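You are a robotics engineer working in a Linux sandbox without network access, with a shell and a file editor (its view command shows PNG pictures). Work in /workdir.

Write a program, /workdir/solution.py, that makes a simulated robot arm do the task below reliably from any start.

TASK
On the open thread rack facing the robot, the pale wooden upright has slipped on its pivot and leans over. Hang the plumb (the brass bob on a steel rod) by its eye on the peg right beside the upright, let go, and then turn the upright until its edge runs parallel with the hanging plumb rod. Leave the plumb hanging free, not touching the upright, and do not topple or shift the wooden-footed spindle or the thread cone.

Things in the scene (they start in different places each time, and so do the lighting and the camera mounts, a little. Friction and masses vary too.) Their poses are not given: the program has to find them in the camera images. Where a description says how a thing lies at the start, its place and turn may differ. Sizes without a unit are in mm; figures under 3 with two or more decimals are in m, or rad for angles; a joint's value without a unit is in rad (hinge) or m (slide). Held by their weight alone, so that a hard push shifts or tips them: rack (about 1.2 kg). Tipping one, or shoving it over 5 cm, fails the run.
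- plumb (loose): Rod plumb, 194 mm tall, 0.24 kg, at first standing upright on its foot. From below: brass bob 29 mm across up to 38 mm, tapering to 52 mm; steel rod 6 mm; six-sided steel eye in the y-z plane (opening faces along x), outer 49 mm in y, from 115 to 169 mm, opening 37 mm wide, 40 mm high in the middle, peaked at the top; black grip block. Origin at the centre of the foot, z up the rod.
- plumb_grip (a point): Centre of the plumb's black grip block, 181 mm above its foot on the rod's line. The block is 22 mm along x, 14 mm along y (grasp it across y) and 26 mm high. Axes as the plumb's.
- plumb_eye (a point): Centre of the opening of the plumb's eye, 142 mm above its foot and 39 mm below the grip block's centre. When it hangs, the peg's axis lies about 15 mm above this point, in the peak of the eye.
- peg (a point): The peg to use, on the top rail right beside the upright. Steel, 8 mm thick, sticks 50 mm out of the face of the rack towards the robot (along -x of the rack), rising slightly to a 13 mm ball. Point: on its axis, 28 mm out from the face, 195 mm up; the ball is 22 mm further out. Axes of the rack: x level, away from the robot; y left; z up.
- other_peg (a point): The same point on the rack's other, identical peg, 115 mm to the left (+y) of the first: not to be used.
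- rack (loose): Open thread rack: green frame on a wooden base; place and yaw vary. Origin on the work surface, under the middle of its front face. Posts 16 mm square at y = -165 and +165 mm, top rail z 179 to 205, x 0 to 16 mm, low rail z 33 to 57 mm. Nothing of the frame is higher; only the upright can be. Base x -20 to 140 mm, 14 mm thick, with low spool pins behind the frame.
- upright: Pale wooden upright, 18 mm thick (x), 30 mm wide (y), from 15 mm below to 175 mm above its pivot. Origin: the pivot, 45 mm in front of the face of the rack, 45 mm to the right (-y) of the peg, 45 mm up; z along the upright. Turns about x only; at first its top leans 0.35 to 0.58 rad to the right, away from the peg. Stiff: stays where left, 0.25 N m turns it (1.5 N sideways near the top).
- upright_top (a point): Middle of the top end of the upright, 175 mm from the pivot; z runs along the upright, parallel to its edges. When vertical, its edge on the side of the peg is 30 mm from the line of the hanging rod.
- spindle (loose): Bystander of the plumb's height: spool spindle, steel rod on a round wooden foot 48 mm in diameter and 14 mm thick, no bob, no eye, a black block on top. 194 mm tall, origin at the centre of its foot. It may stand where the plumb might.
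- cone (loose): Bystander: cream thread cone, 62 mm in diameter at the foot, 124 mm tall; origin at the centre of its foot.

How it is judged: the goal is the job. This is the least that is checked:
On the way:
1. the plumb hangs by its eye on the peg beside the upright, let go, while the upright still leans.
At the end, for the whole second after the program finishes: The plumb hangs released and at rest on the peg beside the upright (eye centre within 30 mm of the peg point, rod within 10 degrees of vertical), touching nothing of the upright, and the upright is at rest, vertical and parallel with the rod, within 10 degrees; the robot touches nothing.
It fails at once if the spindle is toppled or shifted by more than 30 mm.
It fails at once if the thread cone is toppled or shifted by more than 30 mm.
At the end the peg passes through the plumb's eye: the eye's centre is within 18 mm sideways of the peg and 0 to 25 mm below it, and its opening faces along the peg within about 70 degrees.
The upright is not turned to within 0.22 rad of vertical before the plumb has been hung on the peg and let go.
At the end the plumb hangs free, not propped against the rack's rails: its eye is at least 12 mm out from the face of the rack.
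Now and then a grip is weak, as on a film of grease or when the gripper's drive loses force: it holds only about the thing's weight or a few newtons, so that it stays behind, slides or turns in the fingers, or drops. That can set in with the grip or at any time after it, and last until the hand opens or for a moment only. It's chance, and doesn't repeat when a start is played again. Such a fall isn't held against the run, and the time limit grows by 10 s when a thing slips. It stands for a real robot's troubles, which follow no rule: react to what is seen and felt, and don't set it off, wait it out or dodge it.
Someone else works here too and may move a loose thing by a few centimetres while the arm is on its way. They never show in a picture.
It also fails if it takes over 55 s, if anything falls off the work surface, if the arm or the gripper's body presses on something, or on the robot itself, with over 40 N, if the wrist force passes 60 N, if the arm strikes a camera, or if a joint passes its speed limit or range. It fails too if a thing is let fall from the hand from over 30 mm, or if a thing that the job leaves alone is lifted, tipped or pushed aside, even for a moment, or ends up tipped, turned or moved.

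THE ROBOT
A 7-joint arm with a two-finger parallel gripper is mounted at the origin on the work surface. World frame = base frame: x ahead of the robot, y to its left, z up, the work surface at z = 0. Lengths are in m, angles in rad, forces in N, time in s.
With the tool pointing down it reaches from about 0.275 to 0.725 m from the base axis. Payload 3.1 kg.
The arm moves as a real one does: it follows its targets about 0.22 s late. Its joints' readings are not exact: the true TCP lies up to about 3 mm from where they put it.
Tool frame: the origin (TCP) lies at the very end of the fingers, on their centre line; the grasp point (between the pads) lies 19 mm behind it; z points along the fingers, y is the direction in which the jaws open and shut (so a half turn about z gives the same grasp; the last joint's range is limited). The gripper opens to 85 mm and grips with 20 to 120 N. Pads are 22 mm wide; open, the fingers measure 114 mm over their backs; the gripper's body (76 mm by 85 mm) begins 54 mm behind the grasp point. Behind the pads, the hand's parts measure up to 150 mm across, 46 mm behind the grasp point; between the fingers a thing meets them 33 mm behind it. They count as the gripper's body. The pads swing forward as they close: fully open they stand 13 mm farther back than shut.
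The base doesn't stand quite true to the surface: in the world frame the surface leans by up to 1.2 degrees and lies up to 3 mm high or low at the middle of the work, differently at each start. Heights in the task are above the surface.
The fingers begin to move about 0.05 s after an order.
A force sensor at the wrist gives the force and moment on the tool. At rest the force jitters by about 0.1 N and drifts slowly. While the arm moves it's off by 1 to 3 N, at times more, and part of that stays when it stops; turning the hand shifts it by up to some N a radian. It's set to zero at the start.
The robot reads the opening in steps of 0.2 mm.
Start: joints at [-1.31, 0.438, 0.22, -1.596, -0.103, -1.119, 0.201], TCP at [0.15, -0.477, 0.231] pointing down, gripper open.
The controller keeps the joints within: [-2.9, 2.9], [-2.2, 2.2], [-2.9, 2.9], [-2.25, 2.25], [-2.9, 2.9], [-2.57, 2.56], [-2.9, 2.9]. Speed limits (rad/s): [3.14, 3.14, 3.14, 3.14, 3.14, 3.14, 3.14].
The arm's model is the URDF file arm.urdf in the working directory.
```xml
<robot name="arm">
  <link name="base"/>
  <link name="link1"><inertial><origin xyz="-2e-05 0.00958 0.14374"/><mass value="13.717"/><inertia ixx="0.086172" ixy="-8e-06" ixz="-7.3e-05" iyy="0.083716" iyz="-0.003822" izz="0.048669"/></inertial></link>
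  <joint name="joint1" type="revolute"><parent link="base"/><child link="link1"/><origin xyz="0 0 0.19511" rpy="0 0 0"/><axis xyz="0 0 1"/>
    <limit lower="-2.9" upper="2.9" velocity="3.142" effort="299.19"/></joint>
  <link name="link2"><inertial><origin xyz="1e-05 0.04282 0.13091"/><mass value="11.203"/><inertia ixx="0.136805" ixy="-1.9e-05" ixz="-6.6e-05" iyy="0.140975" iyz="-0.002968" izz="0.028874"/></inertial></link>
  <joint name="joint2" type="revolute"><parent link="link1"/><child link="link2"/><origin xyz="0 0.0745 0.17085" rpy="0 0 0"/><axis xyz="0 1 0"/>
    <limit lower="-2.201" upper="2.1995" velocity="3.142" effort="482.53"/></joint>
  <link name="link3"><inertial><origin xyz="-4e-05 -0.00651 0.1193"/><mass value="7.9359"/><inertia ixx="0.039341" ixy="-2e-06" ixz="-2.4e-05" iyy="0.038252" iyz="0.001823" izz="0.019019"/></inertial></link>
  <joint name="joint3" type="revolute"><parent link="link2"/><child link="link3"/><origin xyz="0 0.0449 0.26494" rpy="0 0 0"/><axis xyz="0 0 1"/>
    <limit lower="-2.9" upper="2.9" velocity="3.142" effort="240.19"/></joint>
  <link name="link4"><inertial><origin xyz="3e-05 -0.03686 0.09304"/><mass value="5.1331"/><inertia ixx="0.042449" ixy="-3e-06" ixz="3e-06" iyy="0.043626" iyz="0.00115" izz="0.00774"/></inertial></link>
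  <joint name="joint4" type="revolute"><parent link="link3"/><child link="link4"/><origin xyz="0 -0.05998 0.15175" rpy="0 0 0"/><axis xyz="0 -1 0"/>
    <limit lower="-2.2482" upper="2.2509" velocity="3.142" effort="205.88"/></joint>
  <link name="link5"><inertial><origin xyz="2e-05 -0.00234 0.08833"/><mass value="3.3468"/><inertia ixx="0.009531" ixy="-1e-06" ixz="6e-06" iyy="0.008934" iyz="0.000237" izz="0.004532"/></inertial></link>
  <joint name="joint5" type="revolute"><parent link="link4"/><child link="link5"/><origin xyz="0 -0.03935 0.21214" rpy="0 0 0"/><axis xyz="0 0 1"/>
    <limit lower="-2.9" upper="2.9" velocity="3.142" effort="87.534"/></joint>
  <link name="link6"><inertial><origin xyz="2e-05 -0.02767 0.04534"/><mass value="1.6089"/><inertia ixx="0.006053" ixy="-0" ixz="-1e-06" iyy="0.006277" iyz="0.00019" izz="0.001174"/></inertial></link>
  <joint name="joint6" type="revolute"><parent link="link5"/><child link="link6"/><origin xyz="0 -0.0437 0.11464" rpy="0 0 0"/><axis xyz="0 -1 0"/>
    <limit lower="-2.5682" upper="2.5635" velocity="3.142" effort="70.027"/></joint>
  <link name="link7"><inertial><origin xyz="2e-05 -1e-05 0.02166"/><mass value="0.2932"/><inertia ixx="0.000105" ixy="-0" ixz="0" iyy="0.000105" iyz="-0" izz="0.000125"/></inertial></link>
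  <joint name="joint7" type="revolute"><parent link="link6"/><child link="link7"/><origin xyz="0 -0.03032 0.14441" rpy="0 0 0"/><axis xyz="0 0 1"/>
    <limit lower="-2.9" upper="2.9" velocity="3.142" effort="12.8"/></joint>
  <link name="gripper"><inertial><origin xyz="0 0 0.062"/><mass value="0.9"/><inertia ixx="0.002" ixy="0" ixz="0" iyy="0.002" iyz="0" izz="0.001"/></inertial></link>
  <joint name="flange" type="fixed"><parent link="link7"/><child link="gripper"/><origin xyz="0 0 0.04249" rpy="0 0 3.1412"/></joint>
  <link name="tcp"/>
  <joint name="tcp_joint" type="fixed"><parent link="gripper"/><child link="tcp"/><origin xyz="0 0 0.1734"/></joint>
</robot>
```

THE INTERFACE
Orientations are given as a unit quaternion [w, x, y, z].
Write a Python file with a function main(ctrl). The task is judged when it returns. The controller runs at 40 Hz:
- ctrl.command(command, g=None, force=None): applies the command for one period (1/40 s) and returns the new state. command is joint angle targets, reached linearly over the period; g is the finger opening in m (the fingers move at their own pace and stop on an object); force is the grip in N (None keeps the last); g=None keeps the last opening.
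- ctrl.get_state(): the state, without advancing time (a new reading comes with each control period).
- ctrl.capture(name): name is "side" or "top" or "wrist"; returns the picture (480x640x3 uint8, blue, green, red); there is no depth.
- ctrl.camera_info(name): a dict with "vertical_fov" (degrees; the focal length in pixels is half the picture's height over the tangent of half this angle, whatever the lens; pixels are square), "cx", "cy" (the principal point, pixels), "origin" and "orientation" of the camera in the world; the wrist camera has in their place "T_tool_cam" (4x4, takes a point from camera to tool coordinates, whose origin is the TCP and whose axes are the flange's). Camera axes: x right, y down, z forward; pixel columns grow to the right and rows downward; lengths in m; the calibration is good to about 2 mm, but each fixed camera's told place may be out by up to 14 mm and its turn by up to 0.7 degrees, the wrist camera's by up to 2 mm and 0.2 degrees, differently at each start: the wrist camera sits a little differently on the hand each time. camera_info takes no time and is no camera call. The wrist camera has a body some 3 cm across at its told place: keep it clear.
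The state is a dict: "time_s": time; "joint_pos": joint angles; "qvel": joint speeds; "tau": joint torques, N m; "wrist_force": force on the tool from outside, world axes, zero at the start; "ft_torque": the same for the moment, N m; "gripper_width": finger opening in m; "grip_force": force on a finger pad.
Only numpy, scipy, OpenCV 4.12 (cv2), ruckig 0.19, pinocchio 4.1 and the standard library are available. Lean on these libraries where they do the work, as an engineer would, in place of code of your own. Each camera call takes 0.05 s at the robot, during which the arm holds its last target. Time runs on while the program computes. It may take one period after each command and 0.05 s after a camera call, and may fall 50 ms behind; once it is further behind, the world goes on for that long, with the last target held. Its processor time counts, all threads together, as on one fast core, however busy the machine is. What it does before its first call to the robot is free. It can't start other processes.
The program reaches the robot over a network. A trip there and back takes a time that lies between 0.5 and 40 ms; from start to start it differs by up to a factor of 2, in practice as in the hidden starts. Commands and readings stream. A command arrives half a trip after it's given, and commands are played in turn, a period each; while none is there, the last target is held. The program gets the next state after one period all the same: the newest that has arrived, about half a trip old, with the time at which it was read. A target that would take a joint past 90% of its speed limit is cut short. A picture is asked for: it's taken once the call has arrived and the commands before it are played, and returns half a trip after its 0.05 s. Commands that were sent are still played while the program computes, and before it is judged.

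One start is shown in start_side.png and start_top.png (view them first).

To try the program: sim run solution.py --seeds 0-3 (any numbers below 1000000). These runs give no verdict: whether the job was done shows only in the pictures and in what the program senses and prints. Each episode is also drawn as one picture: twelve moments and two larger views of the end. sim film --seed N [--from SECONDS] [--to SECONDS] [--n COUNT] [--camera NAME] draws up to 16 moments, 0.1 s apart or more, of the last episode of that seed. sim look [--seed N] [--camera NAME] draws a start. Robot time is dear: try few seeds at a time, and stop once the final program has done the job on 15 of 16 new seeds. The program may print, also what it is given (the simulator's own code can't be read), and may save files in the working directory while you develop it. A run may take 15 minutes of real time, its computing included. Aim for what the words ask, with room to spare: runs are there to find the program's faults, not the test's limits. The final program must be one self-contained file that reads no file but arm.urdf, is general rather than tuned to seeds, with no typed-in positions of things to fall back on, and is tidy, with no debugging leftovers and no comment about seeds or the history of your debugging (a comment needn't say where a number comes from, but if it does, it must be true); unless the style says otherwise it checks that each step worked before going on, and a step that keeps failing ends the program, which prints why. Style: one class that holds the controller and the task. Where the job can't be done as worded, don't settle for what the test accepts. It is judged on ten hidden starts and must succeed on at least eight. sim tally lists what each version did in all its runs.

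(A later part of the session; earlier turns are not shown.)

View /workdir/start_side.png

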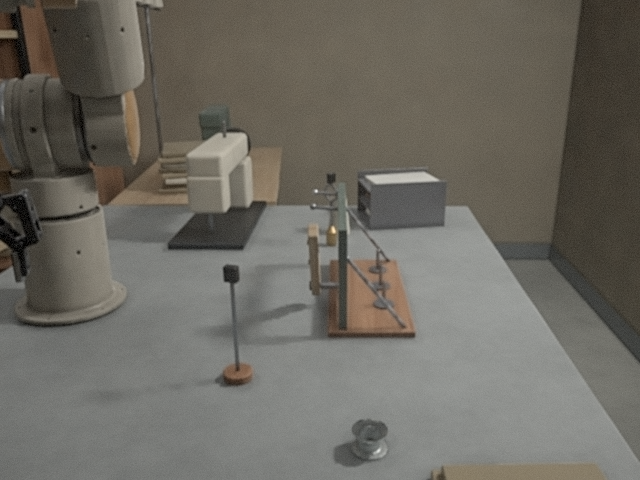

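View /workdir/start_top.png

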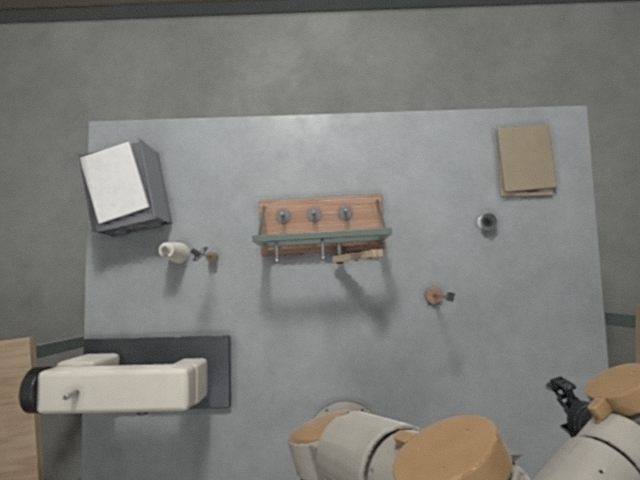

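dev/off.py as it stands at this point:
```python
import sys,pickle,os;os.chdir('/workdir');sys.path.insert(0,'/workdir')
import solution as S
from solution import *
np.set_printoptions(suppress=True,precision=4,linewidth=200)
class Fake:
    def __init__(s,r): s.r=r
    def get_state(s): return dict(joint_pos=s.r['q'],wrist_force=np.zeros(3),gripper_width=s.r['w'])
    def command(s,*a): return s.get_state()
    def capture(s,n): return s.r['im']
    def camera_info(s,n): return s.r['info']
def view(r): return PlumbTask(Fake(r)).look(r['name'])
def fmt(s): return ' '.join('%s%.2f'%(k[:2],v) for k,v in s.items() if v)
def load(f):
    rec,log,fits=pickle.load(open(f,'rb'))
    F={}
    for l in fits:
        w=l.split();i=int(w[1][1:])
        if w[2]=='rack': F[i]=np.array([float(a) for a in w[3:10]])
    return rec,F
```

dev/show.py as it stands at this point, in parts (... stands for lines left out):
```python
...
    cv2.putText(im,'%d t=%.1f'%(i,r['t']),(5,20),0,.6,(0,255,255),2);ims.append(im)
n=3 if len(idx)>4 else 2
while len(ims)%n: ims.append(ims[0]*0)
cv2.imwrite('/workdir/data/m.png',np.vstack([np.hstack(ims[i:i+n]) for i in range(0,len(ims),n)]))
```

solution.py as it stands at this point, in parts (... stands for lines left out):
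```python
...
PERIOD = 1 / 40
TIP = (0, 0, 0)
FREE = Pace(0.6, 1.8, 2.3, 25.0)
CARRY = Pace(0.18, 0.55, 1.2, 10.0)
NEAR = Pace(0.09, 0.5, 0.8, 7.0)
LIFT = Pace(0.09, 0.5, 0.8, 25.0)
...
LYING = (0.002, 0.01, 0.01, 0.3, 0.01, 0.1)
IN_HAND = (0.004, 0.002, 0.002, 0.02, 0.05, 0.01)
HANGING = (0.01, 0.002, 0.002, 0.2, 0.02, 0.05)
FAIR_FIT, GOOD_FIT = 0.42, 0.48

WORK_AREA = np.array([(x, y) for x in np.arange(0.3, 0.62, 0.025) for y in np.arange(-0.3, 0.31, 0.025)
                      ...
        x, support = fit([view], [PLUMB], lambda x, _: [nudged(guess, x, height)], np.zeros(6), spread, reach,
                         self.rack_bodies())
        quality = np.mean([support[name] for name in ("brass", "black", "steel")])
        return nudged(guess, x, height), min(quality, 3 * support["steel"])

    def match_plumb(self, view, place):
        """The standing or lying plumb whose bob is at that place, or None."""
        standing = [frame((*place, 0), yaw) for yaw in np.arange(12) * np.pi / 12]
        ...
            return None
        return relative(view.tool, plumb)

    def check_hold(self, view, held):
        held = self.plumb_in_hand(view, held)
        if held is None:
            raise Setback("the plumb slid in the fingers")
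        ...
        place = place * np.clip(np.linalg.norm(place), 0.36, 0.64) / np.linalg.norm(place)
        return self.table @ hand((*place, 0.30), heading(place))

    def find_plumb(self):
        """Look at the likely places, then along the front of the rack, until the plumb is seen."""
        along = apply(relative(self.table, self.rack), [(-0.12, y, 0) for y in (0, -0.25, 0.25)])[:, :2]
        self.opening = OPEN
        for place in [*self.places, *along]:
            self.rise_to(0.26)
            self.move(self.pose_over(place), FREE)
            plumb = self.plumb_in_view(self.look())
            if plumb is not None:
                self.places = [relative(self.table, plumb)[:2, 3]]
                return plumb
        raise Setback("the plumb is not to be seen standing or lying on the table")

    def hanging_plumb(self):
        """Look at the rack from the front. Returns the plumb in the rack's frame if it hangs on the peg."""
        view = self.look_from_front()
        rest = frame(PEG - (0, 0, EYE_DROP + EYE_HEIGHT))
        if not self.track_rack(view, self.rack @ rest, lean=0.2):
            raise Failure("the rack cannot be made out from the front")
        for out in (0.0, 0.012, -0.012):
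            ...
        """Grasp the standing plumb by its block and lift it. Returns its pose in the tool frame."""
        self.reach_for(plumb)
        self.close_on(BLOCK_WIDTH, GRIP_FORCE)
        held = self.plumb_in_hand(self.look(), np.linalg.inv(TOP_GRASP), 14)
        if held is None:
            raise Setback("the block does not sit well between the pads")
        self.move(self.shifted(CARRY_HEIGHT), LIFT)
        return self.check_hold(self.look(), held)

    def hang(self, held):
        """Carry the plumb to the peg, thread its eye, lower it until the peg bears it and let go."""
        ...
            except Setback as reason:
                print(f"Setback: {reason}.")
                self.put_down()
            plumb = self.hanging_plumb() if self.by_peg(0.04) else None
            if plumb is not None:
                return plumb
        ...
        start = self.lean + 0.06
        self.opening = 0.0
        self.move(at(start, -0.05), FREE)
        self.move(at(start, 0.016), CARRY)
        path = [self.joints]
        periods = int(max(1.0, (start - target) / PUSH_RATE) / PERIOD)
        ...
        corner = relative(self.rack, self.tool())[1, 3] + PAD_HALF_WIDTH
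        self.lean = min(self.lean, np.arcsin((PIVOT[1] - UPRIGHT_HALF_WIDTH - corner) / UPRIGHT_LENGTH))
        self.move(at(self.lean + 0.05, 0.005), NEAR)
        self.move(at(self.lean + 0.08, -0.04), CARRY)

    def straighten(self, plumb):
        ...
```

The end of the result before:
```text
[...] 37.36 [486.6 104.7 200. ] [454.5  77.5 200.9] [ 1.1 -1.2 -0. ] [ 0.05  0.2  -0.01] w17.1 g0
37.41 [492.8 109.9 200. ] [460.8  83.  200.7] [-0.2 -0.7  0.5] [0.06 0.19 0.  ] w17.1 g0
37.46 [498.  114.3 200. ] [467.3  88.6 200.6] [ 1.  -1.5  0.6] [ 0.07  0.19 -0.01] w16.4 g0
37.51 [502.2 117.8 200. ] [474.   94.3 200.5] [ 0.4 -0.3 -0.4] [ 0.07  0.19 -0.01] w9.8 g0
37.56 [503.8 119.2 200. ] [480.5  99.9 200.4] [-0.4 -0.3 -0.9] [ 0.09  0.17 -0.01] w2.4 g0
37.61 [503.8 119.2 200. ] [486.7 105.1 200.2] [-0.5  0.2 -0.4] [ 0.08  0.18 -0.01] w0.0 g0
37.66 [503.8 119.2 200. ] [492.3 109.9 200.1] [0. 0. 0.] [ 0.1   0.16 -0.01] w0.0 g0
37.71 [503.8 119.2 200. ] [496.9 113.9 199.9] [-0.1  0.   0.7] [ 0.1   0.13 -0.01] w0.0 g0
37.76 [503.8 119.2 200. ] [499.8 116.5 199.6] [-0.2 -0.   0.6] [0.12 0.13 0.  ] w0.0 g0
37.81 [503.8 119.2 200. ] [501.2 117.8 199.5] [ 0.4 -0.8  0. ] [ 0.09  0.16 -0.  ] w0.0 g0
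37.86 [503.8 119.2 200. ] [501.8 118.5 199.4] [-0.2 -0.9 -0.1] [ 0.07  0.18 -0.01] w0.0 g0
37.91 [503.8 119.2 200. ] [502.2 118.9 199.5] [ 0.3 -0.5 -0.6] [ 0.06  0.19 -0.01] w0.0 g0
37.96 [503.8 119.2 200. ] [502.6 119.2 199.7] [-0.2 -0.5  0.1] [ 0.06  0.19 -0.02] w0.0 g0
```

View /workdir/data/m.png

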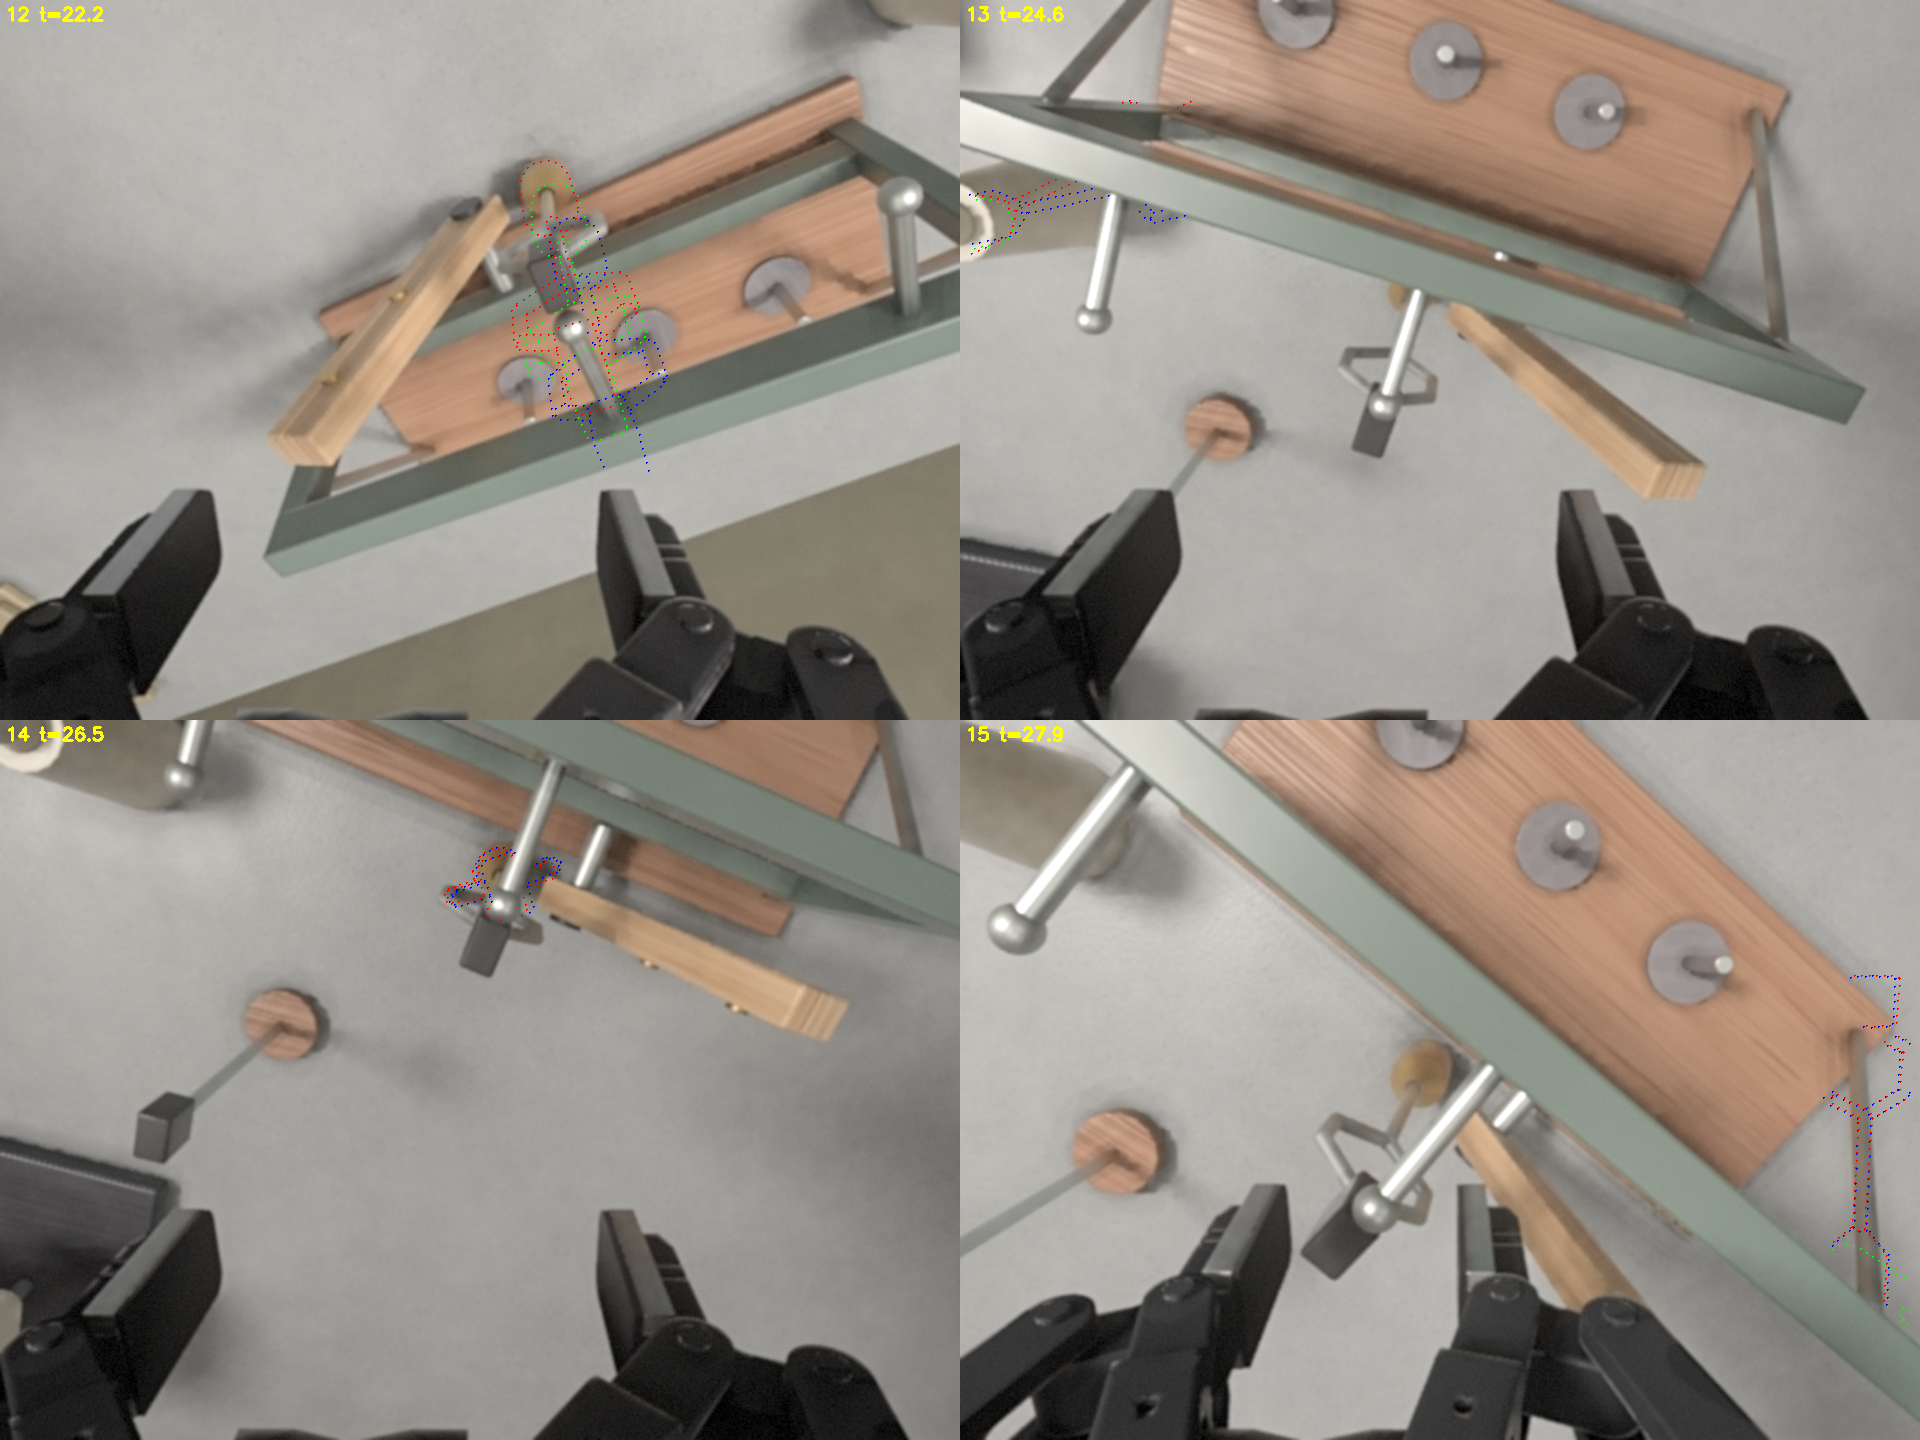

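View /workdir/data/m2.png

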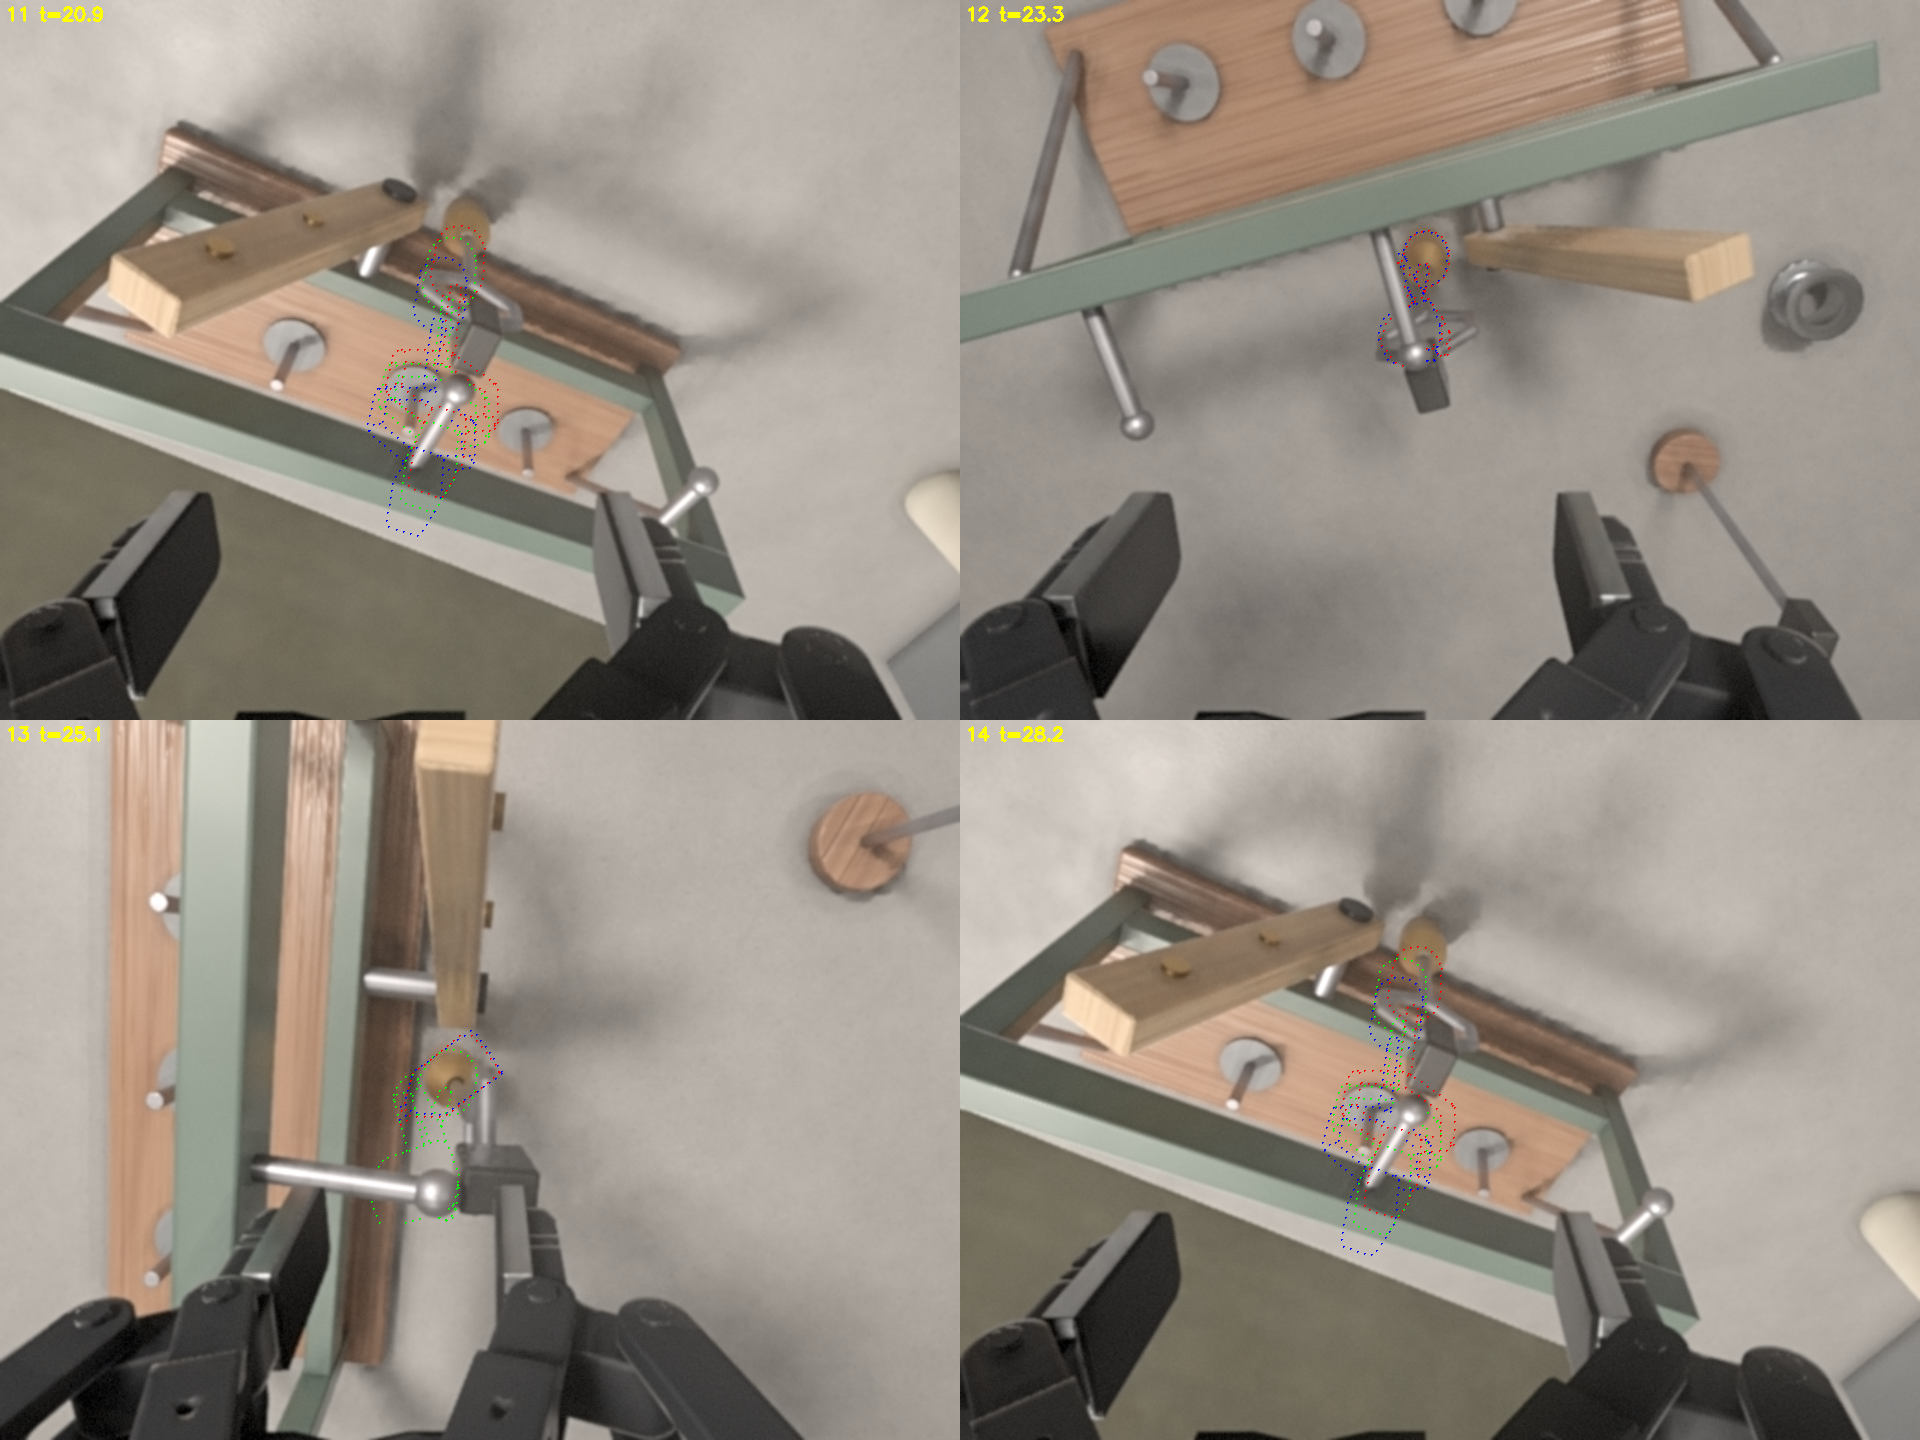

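```bash
cd /workdir; python3 - <<'E'
s=open('solution.py').read()
def rep(a,b,n=1):
    global s
    assert s.count(a)>=1,a
    s=s.replace(a,b)
a=s.index("    def match_plumb(");b=s.index("    def check_hold(")
s=s[:a]+'''    def block_bearings(self, view, bob, tilts, azimuths):
        """The two (tilt, azimuth) from the bob at which the view shows most like a black block."""
        tilt, azimuth = (grid.ravel() for grid in np.meshgrid(tilts, azimuths))
        axes = np.column_stack([np.sin(tilt) * np.cos(azimuth), np.sin(tilt) * np.sin(azimuth), np.cos(tilt)])
        blocks = apply(self.table, bob + (GRIP_HEIGHT - BOB_HEIGHT) * axes)
        ring = np.array([(np.cos(a), np.sin(a)) for a in np.arange(10) * np.pi / 5]) @ view.pose[:3, :2].T
        inner, outer = (sample(view.maps["black"], project(view, blocks[:, None] + radius * ring)).mean(axis=1)
                        for radius in (0.007, 0.022))
        first = np.argmax(inner - outer)
        second = np.argmax(np.where(np.linalg.norm(blocks - blocks[first], axis=1) > 0.015, inner - outer, -1))
        return [(tilt[k], azimuth[k]) for k in (first, second)]

    def postures(self, view, place):
        """Yield guesses and their spread for a plumb with its bob there: upright, propped and lying."""
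        def tipped(bob, tilt, azimuth, spin):
            return self.table @ frame(bob, azimuth, tilt) @ frame((0, 0, -BOB_HEIGHT), spin)

        spins, azimuths = np.arange(12) * np.pi / 12, np.radians(np.arange(0, 360, 2))
        bob = np.append(place, BOB_HEIGHT)
        yield [tipped(bob, 0, 0, spin) for spin in spins], STANDING
        for bearing in self.block_bearings(view, bob, np.radians(np.arange(1, 21)), azimuths):
            yield [tipped(bob, *bearing, spin) for spin in spins], PROPPED
        bob = np.append(place, BOB_RADIUS)
        for bearing in self.block_bearings(view, bob, [np.pi / 2 + 0.02], azimuths):
            yield [tipped(bob, *bearing, 0)], LYING

    def plumb_in_view(self, view):
        """The pose of the plumb on the table that fits the view best, or None."""
        def edginess(guess):
            _, material, _, normals, pixels = outline(view, [PLUMB[1:]], [guess])
            return np.minimum(find_edges(view, material, pixels, normals, 5)[1], 0.4).sum() / max(len(pixels), 40)

        best, best_quality = None, GOOD_FIT
        for place in self.bob_places(view)[:3]:
            for guesses, spread in self.postures(view, place):
                for guess in sorted(guesses, key=edginess)[-2:]:
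                    plumb, quality = self.fit_plumb(view, guess, spread, BOB_HEIGHT)
                    if quality > best_quality:
                        best, best_quality = plumb, quality
                if best_quality > SURE_FIT:
                    return best
        return best

    def plumb_in_hand(self, view, expected, slack=1.0):
        """The plumb's pose in the tool frame, or None unless it is close to that expected."""
        guess = view.tool @ expected
        plumb, quality = self.fit_plumb(view, guess, IN_HAND)
        marks = [(0, 0, EYE_HEIGHT), (0, 0, BOB_HEIGHT)]
        eye, bob = np.linalg.norm(project(view, apply(plumb, marks)) - project(view, apply(guess, marks)), axis=1)
        if quality < FAIR_FIT or eye > 4 * slack or bob > 10 * slack:       # pixels
            return None
        return relative(view.tool, plumb)

'''+s[b:]
rep('''    def check_hold(self, view, held):
        held = self.plumb_in_hand(view, held)''','''    def check_hold(self, view, held, slack=1.0):
        held = self.plumb_in_hand(view, held, slack)''')
rep("np.linalg.inv(TOP_GRASP), 14)","np.linalg.inv(TOP_GRASP), slack=3.0)")
rep("        return self.check_hold(self.look(), held)\n","        return self.check_hold(self.look(), held, slack=1.5)     # the block settles as the foot lifts\n")
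rep("min(quality, 3 * support[\"steel\"])","min(quality, 3 * support[\"steel\"], 2 * support[\"black\"])")
rep("LYING = (","PROPPED = (0.01, 0.01, 0.002, 0.3, 0.03, 0.03)\nLYING = (")
rep("FAIR_FIT, GOOD_FIT = 0.42, 0.48","FAIR_FIT, GOOD_FIT, SURE_FIT = 0.42, 0.48, 0.58")
rep("CARRY = Pace(0.18, 0.55, 1.2, 10.0)","CARRY = Pace(0.13, 0.5, 1.0, 10.0)")
rep("self.move(at(start, 0.016), CARRY)","self.move(at(start, 0.016), CARRY)")
rep("self.move(at(self.lean + 0.08, -0.04), CARRY)","self.move(at(self.lean + 0.08, -0.04), SWING)")
a=s.index("    def find_plumb(");b=s.index("    def hanging_plumb(")
s=s[:a]+'''    def find_plumb(self):
        """Look at the likely places, then along the front of the rack, until the plumb is seen."""
        peg, *along = apply(relative(self.table, self.rack), [PEG, *[(-0.14, y, 0) for y in (0, -0.25, 0.25)]])[:, :2]
        self.opening = OPEN
        for place in [*self.places, *along]:
            if np.linalg.norm(place - peg) < 0.09:      # the rail would hide it from above
                view = self.look_from_front()
            else:
                self.rise_to(0.26)
                self.move(self.pose_over(place), FREE)
                view = self.look()
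            plumb = self.plumb_in_view(view)
            if plumb is not None:
                self.places = [relative(self.table, plumb)[:2, 3]]
                return plumb
        raise Setback("the plumb is not to be seen standing or lying on the table")

'''+s[b:]
rep("self.by_peg(0.04) else None","self.by_peg(0.035) else None")
open('solution.py','w').write(s)
E
cat > dev/g.py <<'E'
from off import *
import glob,time
def task(rec,fits):
    t=PlumbTask(Fake(rec[0]))
    x=[np.array([float(a) for a in l.split()[3:14]]) for l in fits if ' #3 rack' in l and len(l.split())>16][0]
    t.rack,t.lean=rack_poses(x[:7])[0],x[6];t.mount=mount_error(x[7:]);n=t.rack[:3,2]
    t.table=t.rack@frame(yaw=-heading(t.rack[:,0]));t.table[:3,3]=n*(n@t.rack[:3,3]);return t
def vw(t,r): t.ctrl=Fake(r);t.state=t.ctrl.get_state();t.joints=r['q'];return t.look(r['name'])
if __name__=='__main__':
  ims=[]
  for f,idx in (('19392414',(12,14,15)),('19386759',(11,12,13)),('19317651',(4,19,22)),('19126549',(11,))):
    rec,log,fits=pickle.load(open('data/run_%s.pkl'%f,'rb'));t=task(rec,fits)
    for i in idx:
        v=vw(t,rec[i]);t0=time.time();p=t.plumb_in_view(v);im=rec[i]['im'].copy()
        if p is not None:
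            q=t.fit_plumb(v,p,PROPPED,reach=3)[1];r=relative(t.rack,p);print(f,i,r[:3,3],r[:3,2],'q%.2f'%q,'%.2fs'%(time.time()-t0))
            for u,w in outline(v,[PLUMB],[p])[4].round().astype(int): im[w,u]=(255,0,0);im[w,u+1]=(255,0,0)
        else: print(f,i,None,'%.2fs'%(time.time()-t0))
        ims.append(im)
  while len(ims)%3: ims.append(ims[0]*0)
  cv2.imwrite('data/m.png',np.vstack([np.hstack(ims[i:i+3]) for i in range(0,len(ims),3)]))
  for f in sorted(glob.glob('data/run_19*')):
    rec,log,fits=pickle.load(open(f,'rb'));t=task(rec,fits);t.table=np.eye(4);top=vw(t,rec[0]);side=vw(t,rec[1])
    print([(p.round(2).tolist(),round(a*1e3,1)) for p,a,_ in blobs(top,'wood',.18,t.table,.03) if 5e-4<a<1.2e-2 and .25<p[0]<.7 and abs(p[1])<.5],'|',np.round(t.bob_places(top),2).tolist(),np.round(t.bob_places(side)[:2],2).tolist())
    rest=frame(PEG - (0, 0, EYE_DROP + EYE_HEIGHT));v=vw(t,rec[3])
    print('     empty peg',[round(t.fit_plumb(v,t.rack@frame((-o,0,0))@rest,HANGING,EYE_HEIGHT+EYE_DROP,16)[1],2) for o in (0,.012,-.012)])
E
cd dev; python3 g.py
```

View /workdir/data/m.png

```text
19392414 12 [-0.0358 -0.0027  0.0004] [-0.122   0.0045  0.9925] q0.46 0.81s
19392414 14 [-0.0386  0.0025 -0.    ] [-0.1511 -0.002   0.9885] q0.66 0.25s
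19392414 15 [-0.0384  0.0012  0.0007] [-0.1583 -0.0114  0.9873] q0.55 1.11s
19386759 11 None 0.37s
19386759 12 [-0.0459  0.001  -0.0001] [-0.0843 -0.0047  0.9964] q0.59 0.29s
19386759 13 None 0.32s
19317651 4 [-0.0183 -0.2889 -0.0002] [-0.0001 -0.0011  1.    ] q0.77 0.15s
19317651 19 None 0.53s
19317651 22 None 0.88s
19126549 11 [-0.1517  0.1761  0.0153] [-0.7198  0.6938 -0.0225] q0.66 0.42s
[([0.66, 0.36], np.float64(2.3)), ([0.47, 0.32], np.float64(1.0)), ([0.41, -0.22], np.float64(2.3))] | [[0.47, 0.32], [0.19, 0.43]] [[0.45, 0.36], [0.19, 0.71]]
     empty peg [np.float64(0.17), np.float64(0.16), np.float64(0.19)]
[([0.63, 0.33], np.float64(2.1)), ([0.6, 0.2], np.float64(1.1)), ([0.61, -0.03], np.float64(0.9)), ([0.59, 0.11], np.float64(3.9)), ([0.56, -0.05], np.float64(8.7)), ([0.45, -0.14], np.float64(0.8)), ([0.39, 0.24], np.float64(2.2))] | [[0.45, -0.14], [0.2, 0.43], [0.64, 0.35]] [[0.44, -0.14], [0.52, 0.37]]
     empty peg [np.float64(0.24), np.float64(0.24), np.float64(0.13)]
[([0.59, -0.13], np.float64(8.6)), ([0.58, 0.13], np.float64(2.0)), ([0.59, 0.03], np.float64(3.9)), ([0.56, 0.4], np.float64(2.9)), ([0.44, 0.25], np.float64(0.7)), ([0.42, -0.23], np.float64(2.3))] | [[0.44, 0.25], [0.58, -0.14], [0.16, 0.42], [0.22, 0.76], [0.17, 0.47], [0.16, 0.67], [0.17, 0.64], [0.17, 0.54], [0.56, 0.4], [0.18, 0.4], [0.15, 0.61], [0.18, 0.56], [0.56, 0.42]] [[0.44, 0.24], [0.14, 0.54]]
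     empty peg [np.float64(0.11), np.float64(0.12), np.float64(0.09)]
[([0.68, -0.04], np.float64(2.1)), ([0.66, -0.18], np.float64(2.7)), ([0.45, -0.25], np.float64(2.4)), ([0.43, 0.21], np.float64(0.8))] | [[0.43, 0.21], [0.6, -0.14], [0.61, -0.22], [0.6, -0.22], [0.61, -0.19]] [[0.44, 0.22], [0.61, 0.07]]
     empty peg [np.float64(0.12), np.float64(0.2), np.float64(0.14)]
[([0.62, 0.4], np.float64(2.5)), ([0.62, 0.28], np.float64(0.9)), ([0.59, 0.03], np.float64(9.3)), ([0.61, 0.2], np.float64(3.7)), ([0.57, -0.16], np.float64(1.0)), ([0.45, 0.24], np.float64(2.3))] | [[0.57, -0.16], [0.57, 0.05]] [[0.56, -0.16], [0.54, 0.47]]
     empty peg [np.float64(0.18), np.float64(0.18), np.float64(0.09)]
[([0.69, -0.19], np.float64(8.1)), ([0.7, 0.06], np.float64(0.7)), ([0.66, 0.07], np.float64(2.2)), ([0.67, -0.04], np.float64(3.2)), ([0.49, 0.14], np.float64(0.7)), ([0.46, -0.24], np.float64(2.2))] | [[0.49, 0.14]] [[0.49, 0.11], [0.13, 0.48]]
     empty peg [np.float64(0.06), np.float64(0.08), np.float64(0.06)]
[([0.6, 0.39], np.float64(1.2)), ([0.53, -0.07], np.float64(0.7)), ([0.46, 0.27], np.float64(2.2))] | [[0.53, -0.07], [0.15, 0.76]] [[0.52, -0.07], [0.57, 0.43]]
     empty peg [np.float64(0.08), np.float64(0.1), np.float64(0.13)]
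[([0.65, 0.03], np.float64(1.5)), ([0.62, 0.13], np.float64(1.4)), ([0.59, -0.12], np.float64(9.2)), ([0.61, 0.04], np.float64(3.4)), ([0.51, 0.28], np.float64(0.7)), ([0.42, -0.2], np.float64(2.2))] | [[0.51, 0.28], [0.57, -0.14]] [[0.22, 0.64], [0.59, -0.21]]
     empty peg [np.float64(0.09), np.float64(0.16), np.float64(0.13)]
```

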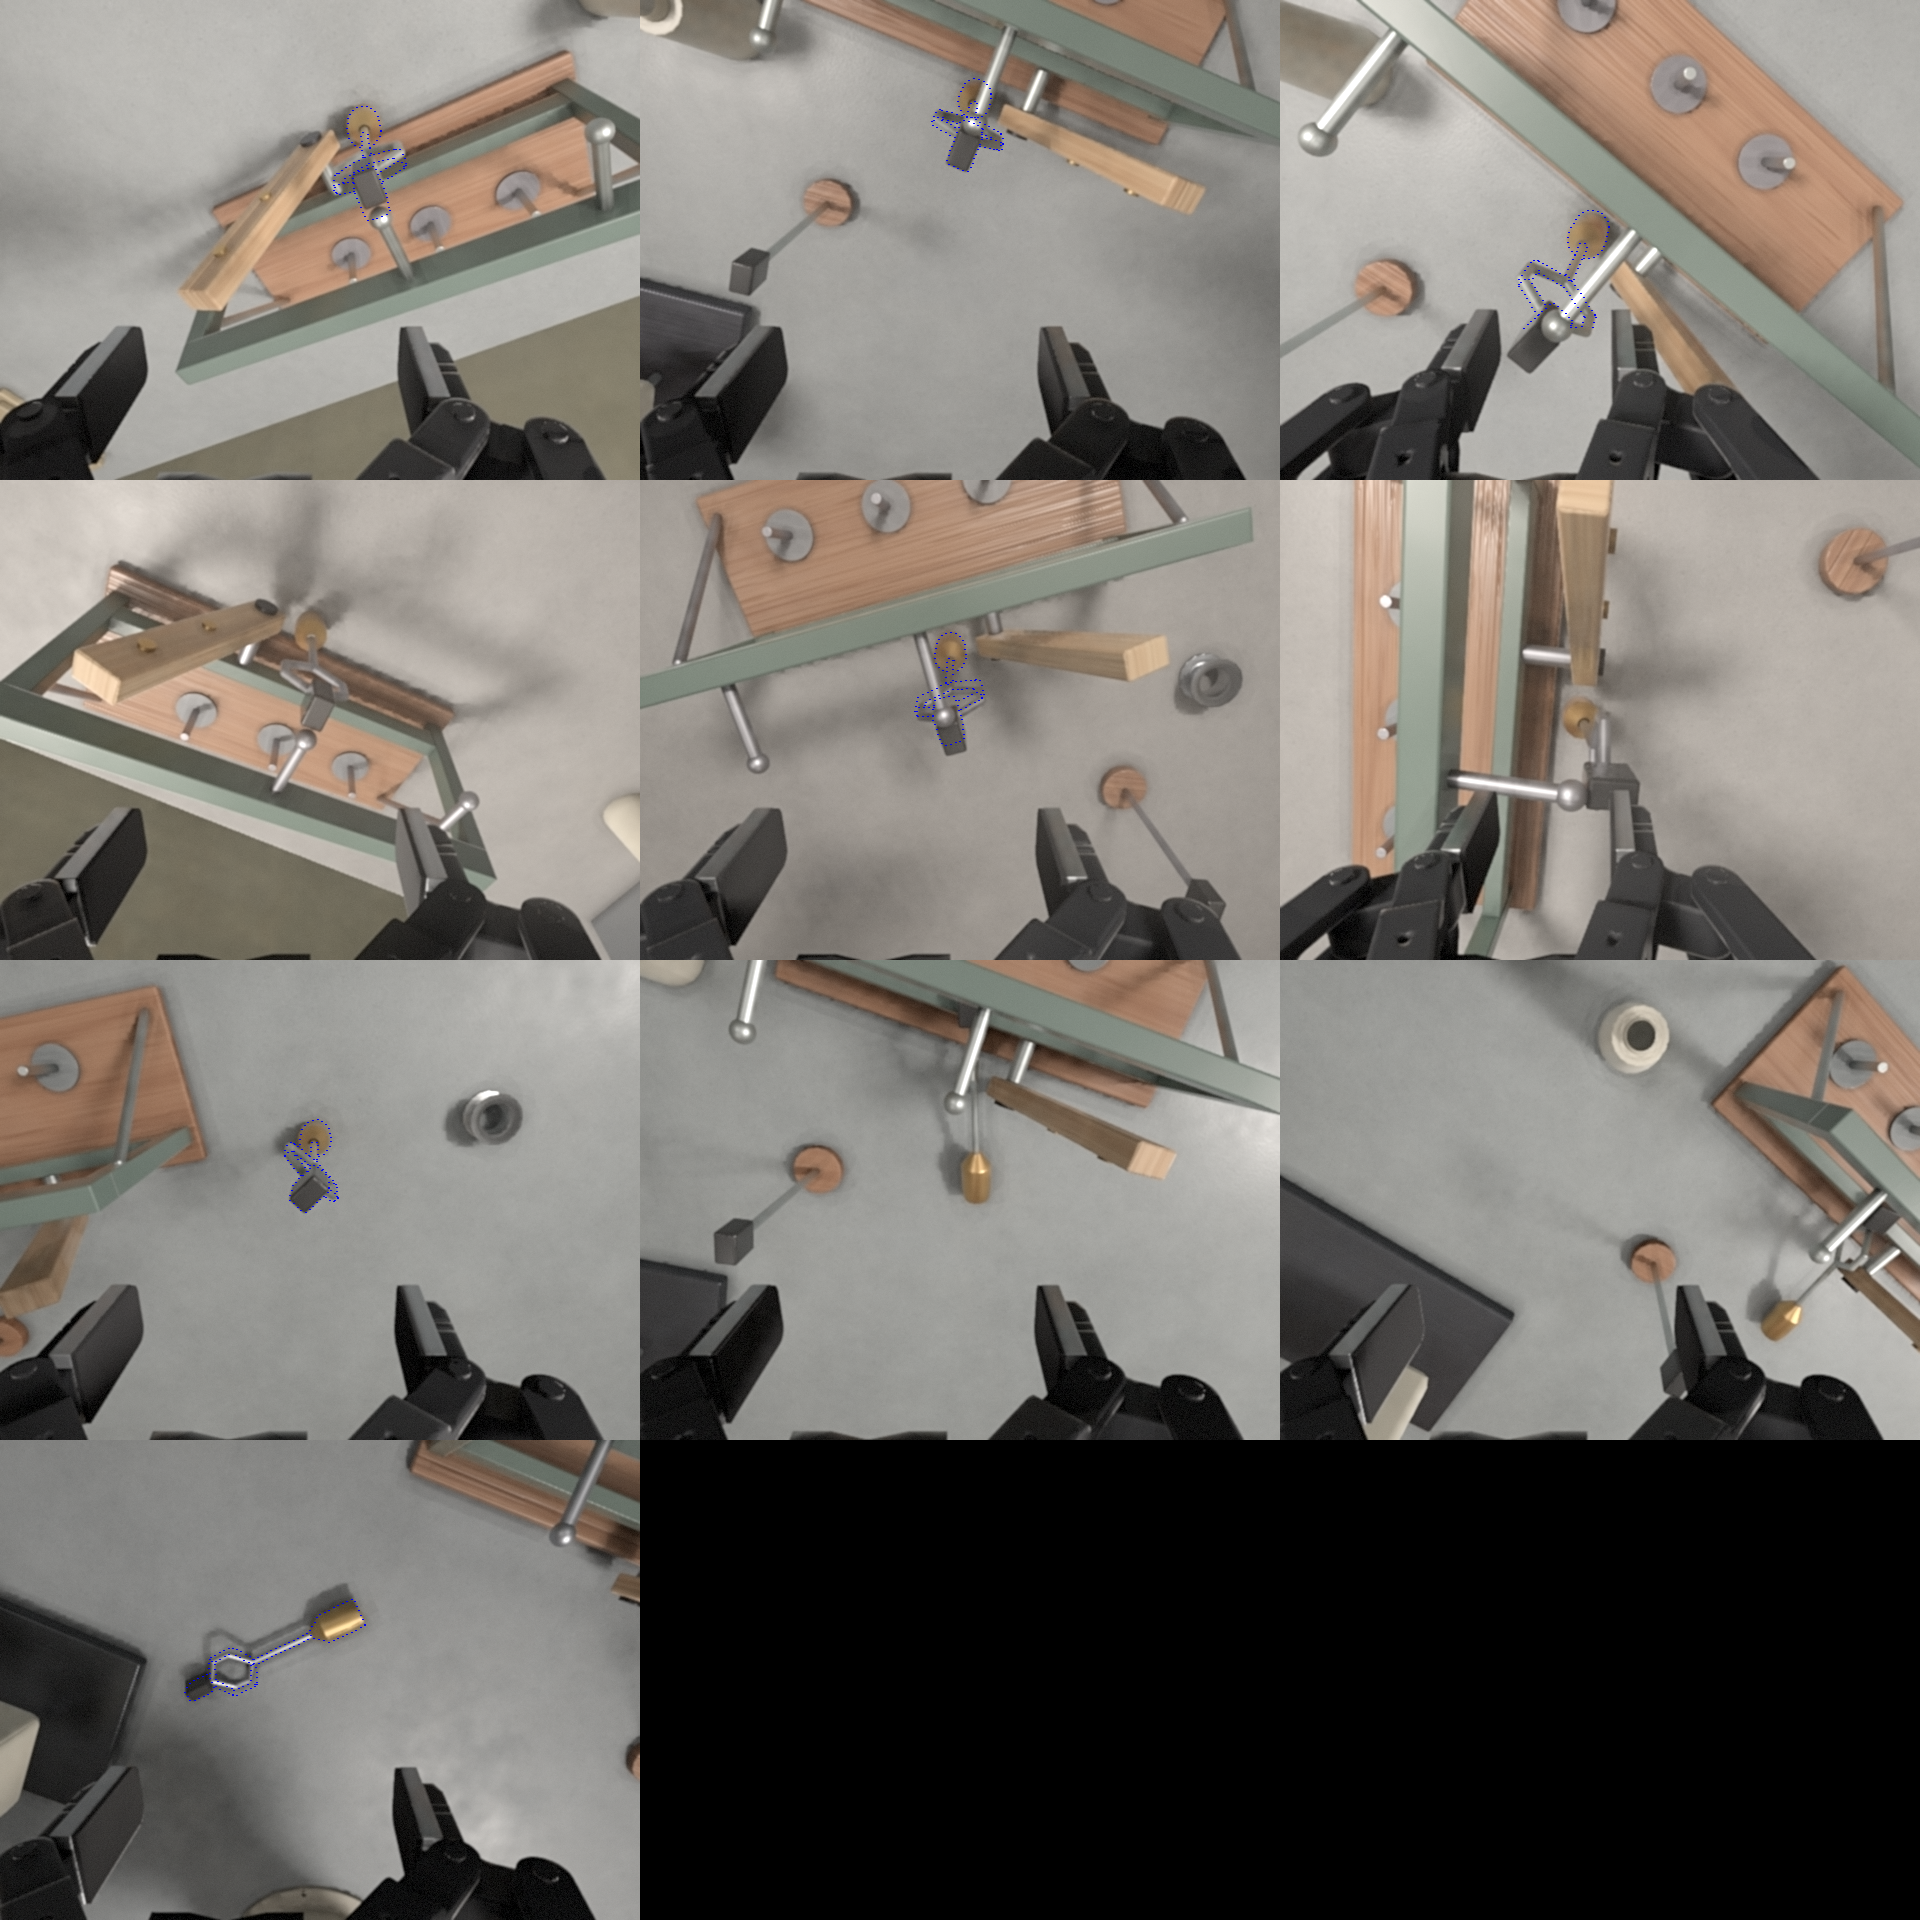

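View /workdir/pics/part_1_12.png

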